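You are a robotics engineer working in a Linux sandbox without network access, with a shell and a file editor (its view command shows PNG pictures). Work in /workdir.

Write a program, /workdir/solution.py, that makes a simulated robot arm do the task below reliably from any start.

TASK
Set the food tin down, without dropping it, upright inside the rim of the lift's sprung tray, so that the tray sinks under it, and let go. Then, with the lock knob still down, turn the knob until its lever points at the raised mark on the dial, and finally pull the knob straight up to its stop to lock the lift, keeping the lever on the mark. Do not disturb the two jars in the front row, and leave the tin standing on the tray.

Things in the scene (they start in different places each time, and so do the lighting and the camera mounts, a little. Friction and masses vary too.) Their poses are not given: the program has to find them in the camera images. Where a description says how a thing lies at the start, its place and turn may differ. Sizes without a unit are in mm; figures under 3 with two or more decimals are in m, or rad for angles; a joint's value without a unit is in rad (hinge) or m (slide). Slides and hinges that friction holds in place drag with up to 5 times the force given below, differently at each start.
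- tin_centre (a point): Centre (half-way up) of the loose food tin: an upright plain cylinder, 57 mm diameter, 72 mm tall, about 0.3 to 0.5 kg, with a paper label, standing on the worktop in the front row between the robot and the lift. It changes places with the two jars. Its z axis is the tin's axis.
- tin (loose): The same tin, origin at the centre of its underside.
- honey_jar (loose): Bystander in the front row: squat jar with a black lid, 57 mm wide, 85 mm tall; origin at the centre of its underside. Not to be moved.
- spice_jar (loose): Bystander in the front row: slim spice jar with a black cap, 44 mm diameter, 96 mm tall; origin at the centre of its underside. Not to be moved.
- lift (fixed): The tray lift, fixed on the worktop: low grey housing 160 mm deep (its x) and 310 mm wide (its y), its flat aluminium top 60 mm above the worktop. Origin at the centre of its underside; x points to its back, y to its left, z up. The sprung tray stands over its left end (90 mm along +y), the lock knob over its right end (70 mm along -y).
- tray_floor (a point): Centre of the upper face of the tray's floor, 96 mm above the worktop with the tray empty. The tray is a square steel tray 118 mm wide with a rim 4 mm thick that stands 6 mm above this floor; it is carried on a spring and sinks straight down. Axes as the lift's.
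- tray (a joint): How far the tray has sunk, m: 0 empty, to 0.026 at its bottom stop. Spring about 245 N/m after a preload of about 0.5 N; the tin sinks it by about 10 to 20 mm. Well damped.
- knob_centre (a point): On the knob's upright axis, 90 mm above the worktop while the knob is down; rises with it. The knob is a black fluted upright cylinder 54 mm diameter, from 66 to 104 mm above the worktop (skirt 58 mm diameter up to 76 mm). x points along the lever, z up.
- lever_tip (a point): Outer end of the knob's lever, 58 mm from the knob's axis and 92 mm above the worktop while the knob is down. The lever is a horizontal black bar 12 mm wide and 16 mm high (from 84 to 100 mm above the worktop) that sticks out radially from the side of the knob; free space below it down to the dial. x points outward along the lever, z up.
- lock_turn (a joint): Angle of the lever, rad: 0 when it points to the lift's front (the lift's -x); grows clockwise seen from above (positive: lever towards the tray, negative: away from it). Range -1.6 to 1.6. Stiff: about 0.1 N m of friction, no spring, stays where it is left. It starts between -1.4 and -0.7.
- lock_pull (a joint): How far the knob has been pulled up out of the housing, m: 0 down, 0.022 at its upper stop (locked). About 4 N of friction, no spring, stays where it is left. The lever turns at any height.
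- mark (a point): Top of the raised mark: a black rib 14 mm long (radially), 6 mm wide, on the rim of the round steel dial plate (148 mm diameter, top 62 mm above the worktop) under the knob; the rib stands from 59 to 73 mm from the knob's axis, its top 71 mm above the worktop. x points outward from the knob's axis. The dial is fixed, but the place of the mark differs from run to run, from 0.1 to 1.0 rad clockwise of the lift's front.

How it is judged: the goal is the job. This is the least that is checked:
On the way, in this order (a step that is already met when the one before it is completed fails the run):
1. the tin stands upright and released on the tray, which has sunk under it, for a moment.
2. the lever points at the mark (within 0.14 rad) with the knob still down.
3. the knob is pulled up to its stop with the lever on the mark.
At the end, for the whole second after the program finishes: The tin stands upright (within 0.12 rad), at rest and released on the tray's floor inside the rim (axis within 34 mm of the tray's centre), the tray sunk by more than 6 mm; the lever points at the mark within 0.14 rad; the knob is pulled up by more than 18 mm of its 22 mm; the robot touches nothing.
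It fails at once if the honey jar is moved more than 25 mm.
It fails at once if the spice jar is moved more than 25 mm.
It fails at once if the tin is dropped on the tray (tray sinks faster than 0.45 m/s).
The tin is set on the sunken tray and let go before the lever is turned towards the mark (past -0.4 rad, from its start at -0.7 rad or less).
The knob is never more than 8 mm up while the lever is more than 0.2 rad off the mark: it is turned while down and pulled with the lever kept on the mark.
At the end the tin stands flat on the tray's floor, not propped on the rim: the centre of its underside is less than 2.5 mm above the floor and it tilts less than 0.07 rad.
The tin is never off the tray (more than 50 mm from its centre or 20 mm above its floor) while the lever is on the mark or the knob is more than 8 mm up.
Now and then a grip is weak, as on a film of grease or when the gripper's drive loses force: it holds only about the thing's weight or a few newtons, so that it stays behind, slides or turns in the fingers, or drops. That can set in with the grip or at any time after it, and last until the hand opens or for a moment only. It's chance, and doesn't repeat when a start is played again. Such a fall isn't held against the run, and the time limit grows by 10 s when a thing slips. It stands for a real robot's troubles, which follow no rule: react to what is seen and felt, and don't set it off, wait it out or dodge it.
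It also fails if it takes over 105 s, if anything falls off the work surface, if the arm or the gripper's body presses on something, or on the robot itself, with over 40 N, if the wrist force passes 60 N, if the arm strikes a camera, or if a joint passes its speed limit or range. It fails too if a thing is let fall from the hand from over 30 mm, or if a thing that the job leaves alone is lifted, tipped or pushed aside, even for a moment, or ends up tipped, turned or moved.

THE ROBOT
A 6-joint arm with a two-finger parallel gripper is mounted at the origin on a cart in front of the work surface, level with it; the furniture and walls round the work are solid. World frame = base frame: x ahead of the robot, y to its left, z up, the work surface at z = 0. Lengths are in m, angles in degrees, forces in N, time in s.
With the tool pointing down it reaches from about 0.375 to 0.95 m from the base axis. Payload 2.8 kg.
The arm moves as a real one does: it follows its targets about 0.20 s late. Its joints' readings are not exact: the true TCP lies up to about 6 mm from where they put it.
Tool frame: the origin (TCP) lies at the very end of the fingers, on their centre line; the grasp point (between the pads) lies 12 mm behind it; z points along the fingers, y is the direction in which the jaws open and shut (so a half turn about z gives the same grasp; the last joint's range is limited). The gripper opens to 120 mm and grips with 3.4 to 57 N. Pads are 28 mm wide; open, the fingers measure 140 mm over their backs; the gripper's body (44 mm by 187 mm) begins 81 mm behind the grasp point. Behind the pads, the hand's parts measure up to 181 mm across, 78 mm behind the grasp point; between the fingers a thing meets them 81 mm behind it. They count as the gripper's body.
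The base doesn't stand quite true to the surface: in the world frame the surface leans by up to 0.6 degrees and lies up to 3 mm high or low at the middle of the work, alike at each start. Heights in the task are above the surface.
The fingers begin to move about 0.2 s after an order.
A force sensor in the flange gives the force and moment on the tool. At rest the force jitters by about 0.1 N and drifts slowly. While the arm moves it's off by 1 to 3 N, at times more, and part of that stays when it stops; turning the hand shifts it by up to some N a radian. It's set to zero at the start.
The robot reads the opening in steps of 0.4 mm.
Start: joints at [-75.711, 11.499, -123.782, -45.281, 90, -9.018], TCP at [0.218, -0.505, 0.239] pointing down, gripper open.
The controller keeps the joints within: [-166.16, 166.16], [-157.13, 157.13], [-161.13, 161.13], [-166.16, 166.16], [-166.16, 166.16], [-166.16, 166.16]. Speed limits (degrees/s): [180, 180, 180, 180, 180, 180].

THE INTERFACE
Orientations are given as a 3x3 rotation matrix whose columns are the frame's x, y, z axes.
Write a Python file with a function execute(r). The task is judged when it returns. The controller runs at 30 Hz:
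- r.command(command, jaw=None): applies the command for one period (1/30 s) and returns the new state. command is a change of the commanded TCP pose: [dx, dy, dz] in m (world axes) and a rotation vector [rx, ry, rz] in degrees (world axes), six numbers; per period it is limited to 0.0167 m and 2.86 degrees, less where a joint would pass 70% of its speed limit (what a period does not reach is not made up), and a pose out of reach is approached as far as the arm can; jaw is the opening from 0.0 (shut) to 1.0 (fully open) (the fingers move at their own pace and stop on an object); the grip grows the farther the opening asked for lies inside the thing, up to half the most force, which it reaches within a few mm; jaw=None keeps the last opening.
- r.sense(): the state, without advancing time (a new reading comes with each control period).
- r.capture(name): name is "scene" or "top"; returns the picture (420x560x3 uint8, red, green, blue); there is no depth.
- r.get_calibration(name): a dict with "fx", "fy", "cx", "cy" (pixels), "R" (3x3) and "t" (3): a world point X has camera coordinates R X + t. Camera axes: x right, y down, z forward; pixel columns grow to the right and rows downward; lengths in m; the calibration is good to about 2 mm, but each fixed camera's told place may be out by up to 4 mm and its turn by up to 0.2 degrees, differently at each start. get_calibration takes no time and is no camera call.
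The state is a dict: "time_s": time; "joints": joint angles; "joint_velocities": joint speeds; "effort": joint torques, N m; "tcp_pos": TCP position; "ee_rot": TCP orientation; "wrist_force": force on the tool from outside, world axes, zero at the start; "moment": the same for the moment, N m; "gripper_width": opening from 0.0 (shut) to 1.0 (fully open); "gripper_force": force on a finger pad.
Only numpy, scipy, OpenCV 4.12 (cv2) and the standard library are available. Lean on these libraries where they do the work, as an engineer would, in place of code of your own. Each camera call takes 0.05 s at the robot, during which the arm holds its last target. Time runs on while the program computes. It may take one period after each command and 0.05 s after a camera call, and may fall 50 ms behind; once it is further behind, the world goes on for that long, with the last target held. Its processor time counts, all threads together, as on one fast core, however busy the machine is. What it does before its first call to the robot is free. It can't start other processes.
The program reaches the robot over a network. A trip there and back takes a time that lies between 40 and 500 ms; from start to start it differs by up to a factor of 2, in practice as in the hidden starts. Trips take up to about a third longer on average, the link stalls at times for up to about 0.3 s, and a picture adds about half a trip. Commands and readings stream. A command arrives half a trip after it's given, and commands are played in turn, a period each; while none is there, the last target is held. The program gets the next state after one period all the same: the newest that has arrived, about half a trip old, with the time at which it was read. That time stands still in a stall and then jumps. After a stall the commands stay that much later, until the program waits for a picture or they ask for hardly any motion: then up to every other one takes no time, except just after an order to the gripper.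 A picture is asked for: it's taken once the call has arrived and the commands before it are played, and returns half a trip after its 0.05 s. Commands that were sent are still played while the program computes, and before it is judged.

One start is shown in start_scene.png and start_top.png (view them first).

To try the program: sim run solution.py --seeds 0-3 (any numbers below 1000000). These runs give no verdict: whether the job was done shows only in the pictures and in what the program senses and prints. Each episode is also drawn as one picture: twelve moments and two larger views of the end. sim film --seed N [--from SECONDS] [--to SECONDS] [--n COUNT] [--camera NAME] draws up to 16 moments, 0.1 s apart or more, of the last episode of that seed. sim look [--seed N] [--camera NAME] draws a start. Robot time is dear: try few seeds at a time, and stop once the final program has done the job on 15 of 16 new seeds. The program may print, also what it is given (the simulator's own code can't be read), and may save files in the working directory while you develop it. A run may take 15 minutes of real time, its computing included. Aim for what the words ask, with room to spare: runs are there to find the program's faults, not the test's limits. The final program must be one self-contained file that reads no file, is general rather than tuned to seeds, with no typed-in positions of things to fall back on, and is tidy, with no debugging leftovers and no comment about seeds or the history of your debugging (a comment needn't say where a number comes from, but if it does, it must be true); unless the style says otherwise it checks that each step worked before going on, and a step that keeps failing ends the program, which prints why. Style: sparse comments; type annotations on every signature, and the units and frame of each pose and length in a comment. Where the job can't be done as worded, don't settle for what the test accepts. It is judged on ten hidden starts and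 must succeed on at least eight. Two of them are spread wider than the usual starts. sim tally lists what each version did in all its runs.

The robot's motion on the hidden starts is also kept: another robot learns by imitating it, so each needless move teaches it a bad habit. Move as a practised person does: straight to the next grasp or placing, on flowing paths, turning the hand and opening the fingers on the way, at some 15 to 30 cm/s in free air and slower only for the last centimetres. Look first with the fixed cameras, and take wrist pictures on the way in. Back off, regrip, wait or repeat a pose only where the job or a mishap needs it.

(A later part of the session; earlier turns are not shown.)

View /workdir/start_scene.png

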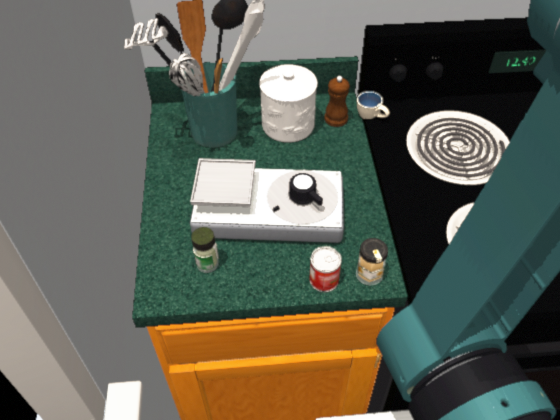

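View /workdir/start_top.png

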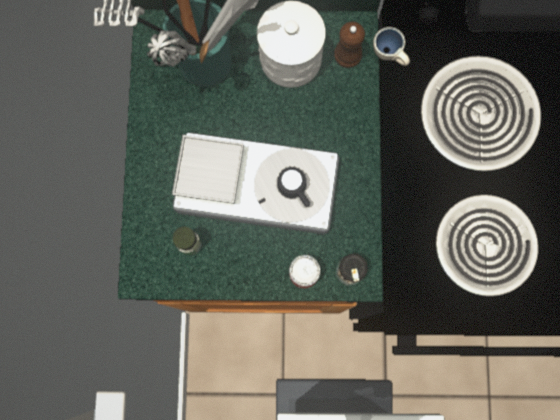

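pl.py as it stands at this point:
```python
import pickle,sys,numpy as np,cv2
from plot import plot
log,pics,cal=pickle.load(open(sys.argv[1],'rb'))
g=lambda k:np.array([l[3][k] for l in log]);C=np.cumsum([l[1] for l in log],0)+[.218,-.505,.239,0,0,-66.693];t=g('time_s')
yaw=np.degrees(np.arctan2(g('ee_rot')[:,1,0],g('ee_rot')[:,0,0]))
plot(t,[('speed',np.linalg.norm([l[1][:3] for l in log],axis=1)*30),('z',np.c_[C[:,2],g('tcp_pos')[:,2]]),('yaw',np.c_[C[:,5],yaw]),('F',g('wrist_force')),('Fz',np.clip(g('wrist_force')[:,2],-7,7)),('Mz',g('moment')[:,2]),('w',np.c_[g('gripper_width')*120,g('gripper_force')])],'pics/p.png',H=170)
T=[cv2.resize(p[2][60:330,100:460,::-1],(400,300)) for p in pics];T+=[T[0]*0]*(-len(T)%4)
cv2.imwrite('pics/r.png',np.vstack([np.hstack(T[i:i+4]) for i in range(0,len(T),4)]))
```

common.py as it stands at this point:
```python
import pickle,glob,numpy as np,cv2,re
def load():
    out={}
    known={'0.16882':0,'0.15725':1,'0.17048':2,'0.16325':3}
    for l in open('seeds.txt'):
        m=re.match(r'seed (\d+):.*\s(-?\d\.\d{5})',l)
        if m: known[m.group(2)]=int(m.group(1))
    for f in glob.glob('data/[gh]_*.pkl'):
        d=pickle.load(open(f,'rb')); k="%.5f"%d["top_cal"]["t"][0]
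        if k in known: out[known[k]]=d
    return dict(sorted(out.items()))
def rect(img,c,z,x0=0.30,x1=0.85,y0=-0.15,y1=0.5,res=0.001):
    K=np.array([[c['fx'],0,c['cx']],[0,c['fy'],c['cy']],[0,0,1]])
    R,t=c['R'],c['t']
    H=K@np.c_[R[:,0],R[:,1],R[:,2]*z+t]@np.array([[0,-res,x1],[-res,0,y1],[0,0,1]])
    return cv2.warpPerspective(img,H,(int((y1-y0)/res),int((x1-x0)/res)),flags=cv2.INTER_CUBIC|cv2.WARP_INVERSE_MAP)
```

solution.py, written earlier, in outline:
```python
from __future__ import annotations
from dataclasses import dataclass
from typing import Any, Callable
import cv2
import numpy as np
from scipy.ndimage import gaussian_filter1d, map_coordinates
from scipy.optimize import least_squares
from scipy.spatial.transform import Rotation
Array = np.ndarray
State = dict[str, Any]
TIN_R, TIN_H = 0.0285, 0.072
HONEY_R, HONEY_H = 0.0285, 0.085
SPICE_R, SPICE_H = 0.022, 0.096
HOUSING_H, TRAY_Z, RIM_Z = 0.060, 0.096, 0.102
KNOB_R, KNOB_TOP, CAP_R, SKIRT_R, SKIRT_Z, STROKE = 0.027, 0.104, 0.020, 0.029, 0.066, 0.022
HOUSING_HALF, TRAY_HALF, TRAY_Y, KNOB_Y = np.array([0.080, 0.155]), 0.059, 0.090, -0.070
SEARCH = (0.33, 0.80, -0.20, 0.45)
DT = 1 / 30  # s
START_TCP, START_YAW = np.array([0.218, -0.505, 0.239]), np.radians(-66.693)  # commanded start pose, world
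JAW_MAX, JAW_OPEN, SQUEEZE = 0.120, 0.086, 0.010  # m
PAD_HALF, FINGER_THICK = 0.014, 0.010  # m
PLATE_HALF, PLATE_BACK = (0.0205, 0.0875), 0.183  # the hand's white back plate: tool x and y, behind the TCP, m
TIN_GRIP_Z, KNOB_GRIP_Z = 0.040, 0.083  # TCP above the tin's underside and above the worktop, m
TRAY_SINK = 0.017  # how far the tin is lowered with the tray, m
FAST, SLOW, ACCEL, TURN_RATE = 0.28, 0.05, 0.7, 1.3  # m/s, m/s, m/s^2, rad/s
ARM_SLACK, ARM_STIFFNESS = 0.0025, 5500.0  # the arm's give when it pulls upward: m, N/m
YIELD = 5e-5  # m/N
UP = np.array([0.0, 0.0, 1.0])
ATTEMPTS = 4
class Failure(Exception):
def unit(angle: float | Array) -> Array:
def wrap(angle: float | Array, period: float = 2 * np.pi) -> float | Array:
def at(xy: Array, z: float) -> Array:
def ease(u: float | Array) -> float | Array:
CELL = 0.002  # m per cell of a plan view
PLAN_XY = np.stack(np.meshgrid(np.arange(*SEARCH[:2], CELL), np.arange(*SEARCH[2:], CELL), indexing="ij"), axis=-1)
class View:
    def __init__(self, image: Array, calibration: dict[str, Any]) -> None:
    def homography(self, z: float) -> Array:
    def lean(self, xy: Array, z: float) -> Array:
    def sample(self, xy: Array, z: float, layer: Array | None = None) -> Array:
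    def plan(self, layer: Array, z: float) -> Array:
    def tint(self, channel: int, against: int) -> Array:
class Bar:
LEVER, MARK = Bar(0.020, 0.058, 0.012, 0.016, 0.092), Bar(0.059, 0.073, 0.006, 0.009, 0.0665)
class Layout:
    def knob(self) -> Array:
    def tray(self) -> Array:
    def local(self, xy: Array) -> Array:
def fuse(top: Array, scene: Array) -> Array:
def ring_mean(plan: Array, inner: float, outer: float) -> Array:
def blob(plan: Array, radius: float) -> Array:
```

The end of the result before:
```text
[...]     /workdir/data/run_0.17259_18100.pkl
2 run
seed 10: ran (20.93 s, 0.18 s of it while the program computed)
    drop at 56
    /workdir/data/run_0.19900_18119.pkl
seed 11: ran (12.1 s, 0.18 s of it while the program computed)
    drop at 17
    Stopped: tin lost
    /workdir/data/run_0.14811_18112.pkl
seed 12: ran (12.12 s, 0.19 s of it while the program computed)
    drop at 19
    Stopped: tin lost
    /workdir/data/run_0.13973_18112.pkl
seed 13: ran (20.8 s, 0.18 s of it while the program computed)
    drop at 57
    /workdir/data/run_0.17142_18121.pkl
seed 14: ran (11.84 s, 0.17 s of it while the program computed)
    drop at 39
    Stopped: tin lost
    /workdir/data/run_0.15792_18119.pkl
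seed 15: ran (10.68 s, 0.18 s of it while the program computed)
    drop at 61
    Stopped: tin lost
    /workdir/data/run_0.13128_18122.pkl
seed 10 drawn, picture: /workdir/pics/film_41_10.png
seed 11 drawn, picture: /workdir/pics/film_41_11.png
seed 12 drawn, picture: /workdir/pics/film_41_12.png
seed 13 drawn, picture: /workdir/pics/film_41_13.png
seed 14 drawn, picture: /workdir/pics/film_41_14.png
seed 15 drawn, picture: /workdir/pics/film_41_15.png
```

```bash
cd /workdir; cat > last.py <<'E'
import pickle,sys,numpy as np,cv2
T=[]
for f in sys.argv[1:]:
    log,pics,cal=pickle.load(open(f,'rb'))
    T+=[cv2.resize(p[2][70:330,110:430,::-1],(400,325),interpolation=cv2.INTER_CUBIC) for p in pics[-2:]]
T+=[T[0]*0]*(-len(T)%4)
cv2.imwrite('pics/r.png',np.vstack([np.hstack(T[i:i+4]) for i in range(0,len(T),4)]))
E
python3 last.py data/run_*_181[12]?.pkl;ls data/run_*_181[12]?.pkl; python3 t8.py | grep -A1 run_ | grep run_ | cut -c1-100;  python3 -c "
import pickle,numpy as np,cv2
log,pics,cal=pickle.load(open('data/run_0.17259_18100.pkl','rb'))
cv2.imwrite('pics/p.png',np.vstack([np.hstack([cv2.resize(p[2][100:260,240:440,::-1],None,fx=4,fy=4,interpolation=cv2.INTER_CUBIC) for p in pics[i:i+2]]) for i in (5,7)]))"
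```

View /workdir/pics/r.png

View /workdir/pics/p.png

```text
data/run_0.13128_18122.pkl
data/run_0.13973_18112.pkl
data/run_0.14811_18112.pkl
data/run_0.15792_18119.pkl
data/run_0.17142_18121.pkl
data/run_0.19900_18119.pkl
data/run_0.12705_17895.pkl felt-fused [-6.2 -3. ] ecc [ 6.5 -1.1] | 3par [-5.6 -3.8] felt-top [-8.8 
data/run_0.13379_18099.pkl felt-fused [-6.3 -2.2] ecc [ 0.1 -0.3] | 3par [-6.3 -2.4] felt-top [-5.3 
data/run_0.15725_17808.pkl felt-fused [ 0.1 -6.7] ecc [6.8 1.1] | 3par [-0.4 -6. ] felt-top [ 0.8 -8
data/run_0.17122_17888.pkl felt-fused [-2.3 -3.6] ecc [4.3 0. ] | 3par [-2.3 -3.6] felt-top [-1.4 -2
data/run_0.17142_18121.pkl felt-fused [-3.8 -2.4] ecc [-1.5 -0.1] | 3par [-3.8 -2.4] felt-top [-5.8 
data/run_0.17259_18100.pkl felt-fused [-2.6 -0.8] ecc [ 0.1 -0.1] | 3par [-2.5 -0.9] felt-top [-4.3 
data/run_0.18452_17887.pkl felt-fused [ 0.6 -3.4] ecc [1.7 0.4] | 3par [ 0.6 -3.1] felt-top [ 1.6 -3
data/run_0.19776_17893.pkl felt-fused [-4.9 -0.9] ecc [ 4.  -0.4] | 3par [-4.8 -1.3] felt-top [-2.7 
data/run_0.19900_18119.pkl felt-fused [-4.3 -3.5] ecc [ 0.6 -0.1] | 3par [-4.3 -3.6] felt-top [-3.6
```

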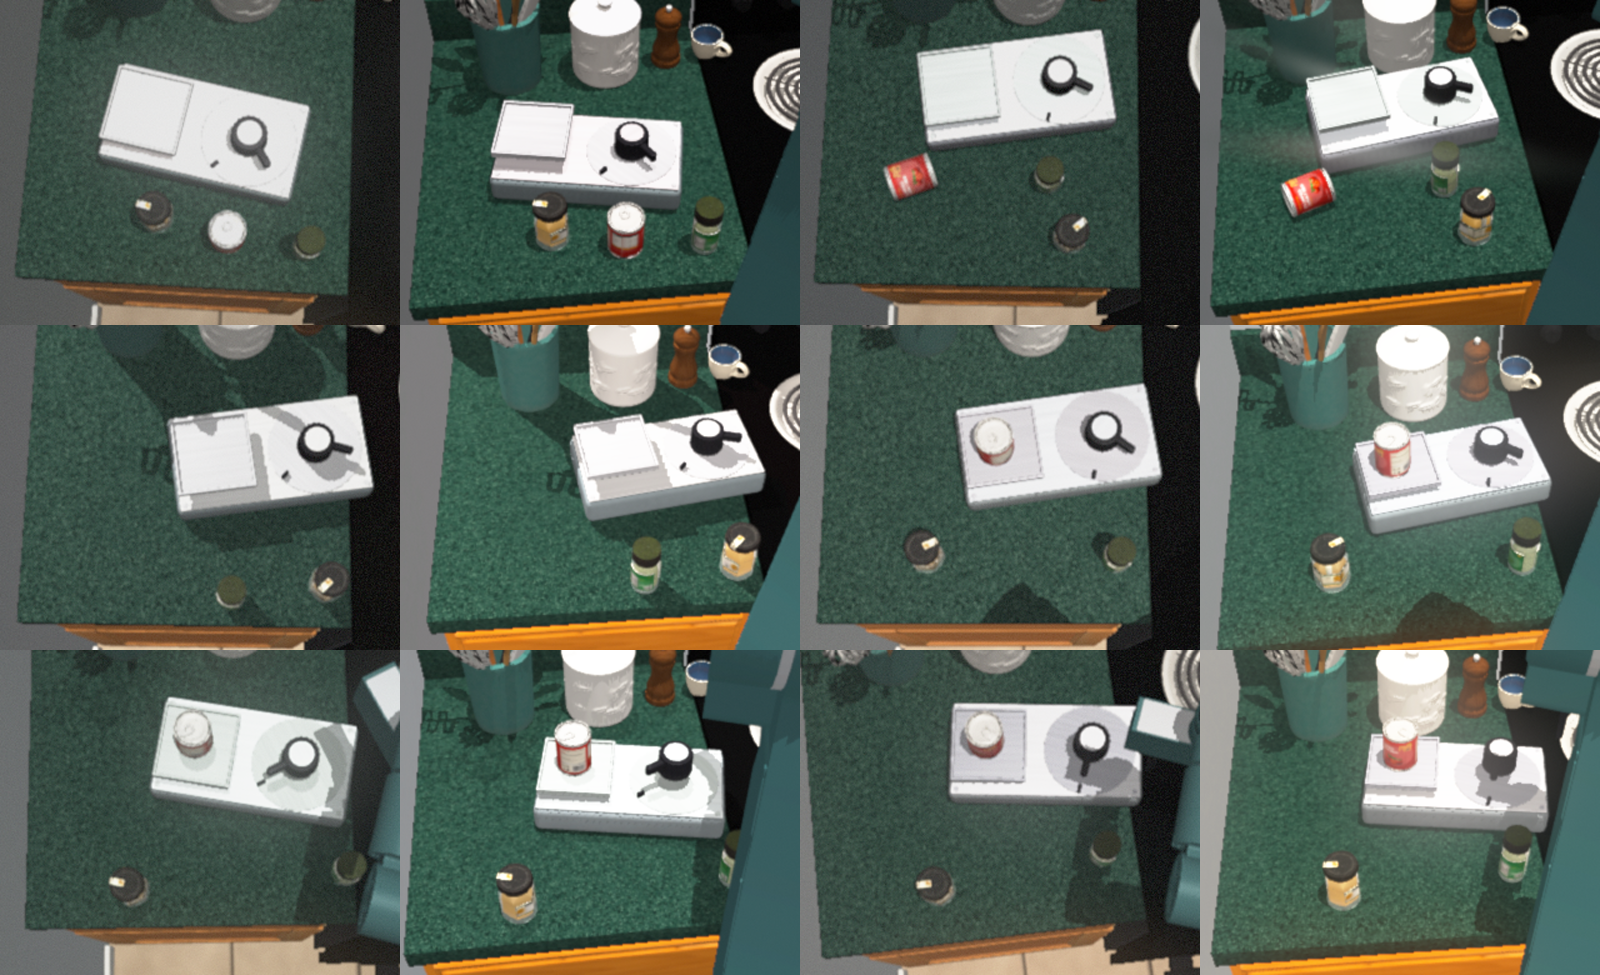

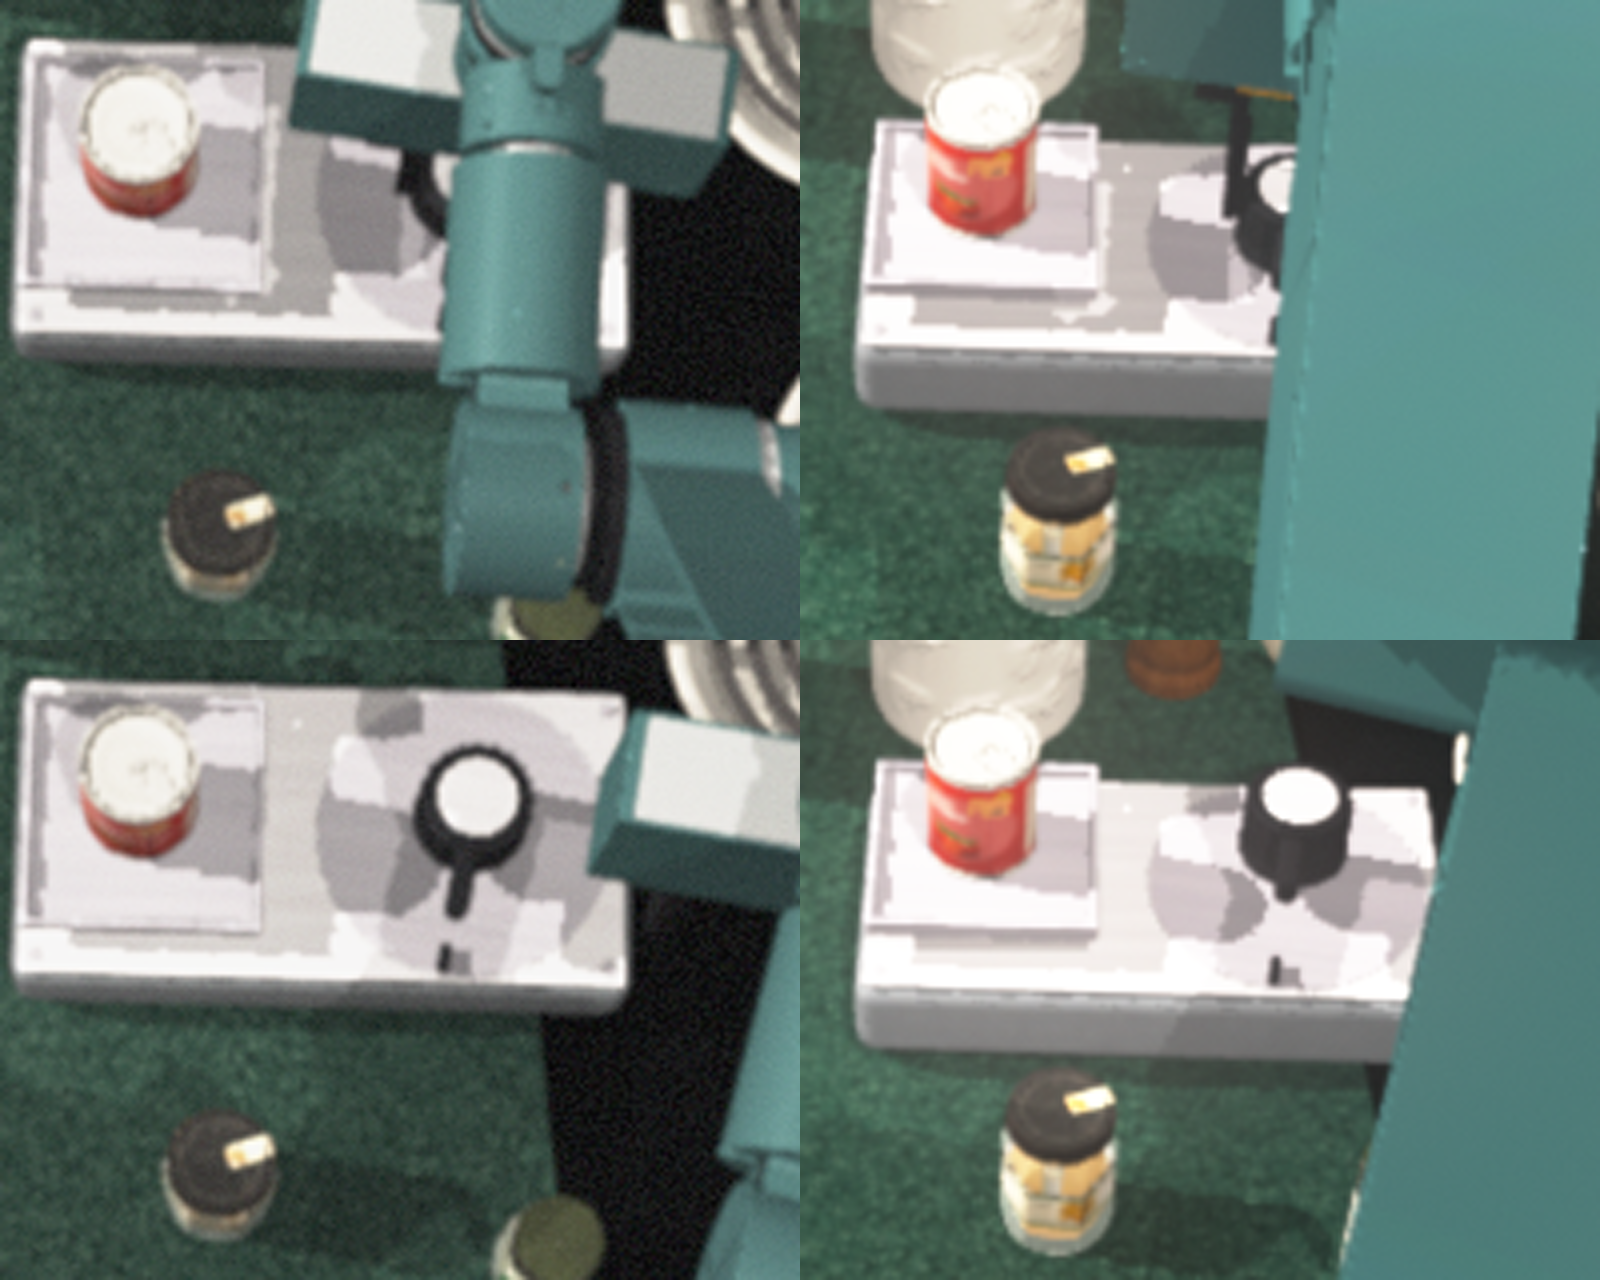

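```bash
cd /workdir; sim film --seed 11 --from 6 --to 10 --n 12 --camera top; python3 pl.py data/run_0.13128_18122.pkl; cat > t9.py <<'E'
from common import *
from solution import *
import io,contextlib
D=load();T=[];L=[]
def samp(v,P):
    p=P@v.matrix[:,:3].T+v.matrix[:,3]
    return cv2.remap(v.rgb,(p[...,0]/p[...,2]).astype(np.float32),(p[...,1]/p[...,2]).astype(np.float32),cv2.INTER_CUBIC).clip(0,255)[...,::-1]
for s,d in D.items():
    V=[View(d[n][0],d[n+'_cal']) for n in ('top','scene')]
    with contextlib.redirect_stdout(io.StringIO()): lay,tin=survey(V)
    c,_=fit_disc(V[1],tin[:2],TIN_H,TIN_R);b=np.arctan2(*(V[1].eye[:2]-c)[::-1])
    a,z=np.meshgrid(b+np.linspace(-1.35,1.35,260),np.linspace(.076,-.004,240))
    T.append(samp(V[1],np.dstack([c+TIN_R*unit(a),z])))
cv2.imwrite('pics/c.png',np.vstack([np.hstack(T[i:i+6]) for i in range(0,24,6)]))
E
python3 t9.py; ls -t pics | head -4
```

View /workdir/pics/c.png

View /workdir/pics/p.png

View /workdir/pics/film_41_11.png

```text
picture: /workdir/pics/part_1_11.png
c.png
r.png
p.png
part_1_11.png
[ WARN:0@3.537] global loadsave.cpp:1063 imwrite_ Unsupported depth image for selected encoder is fallbacked to CV_8U.
```

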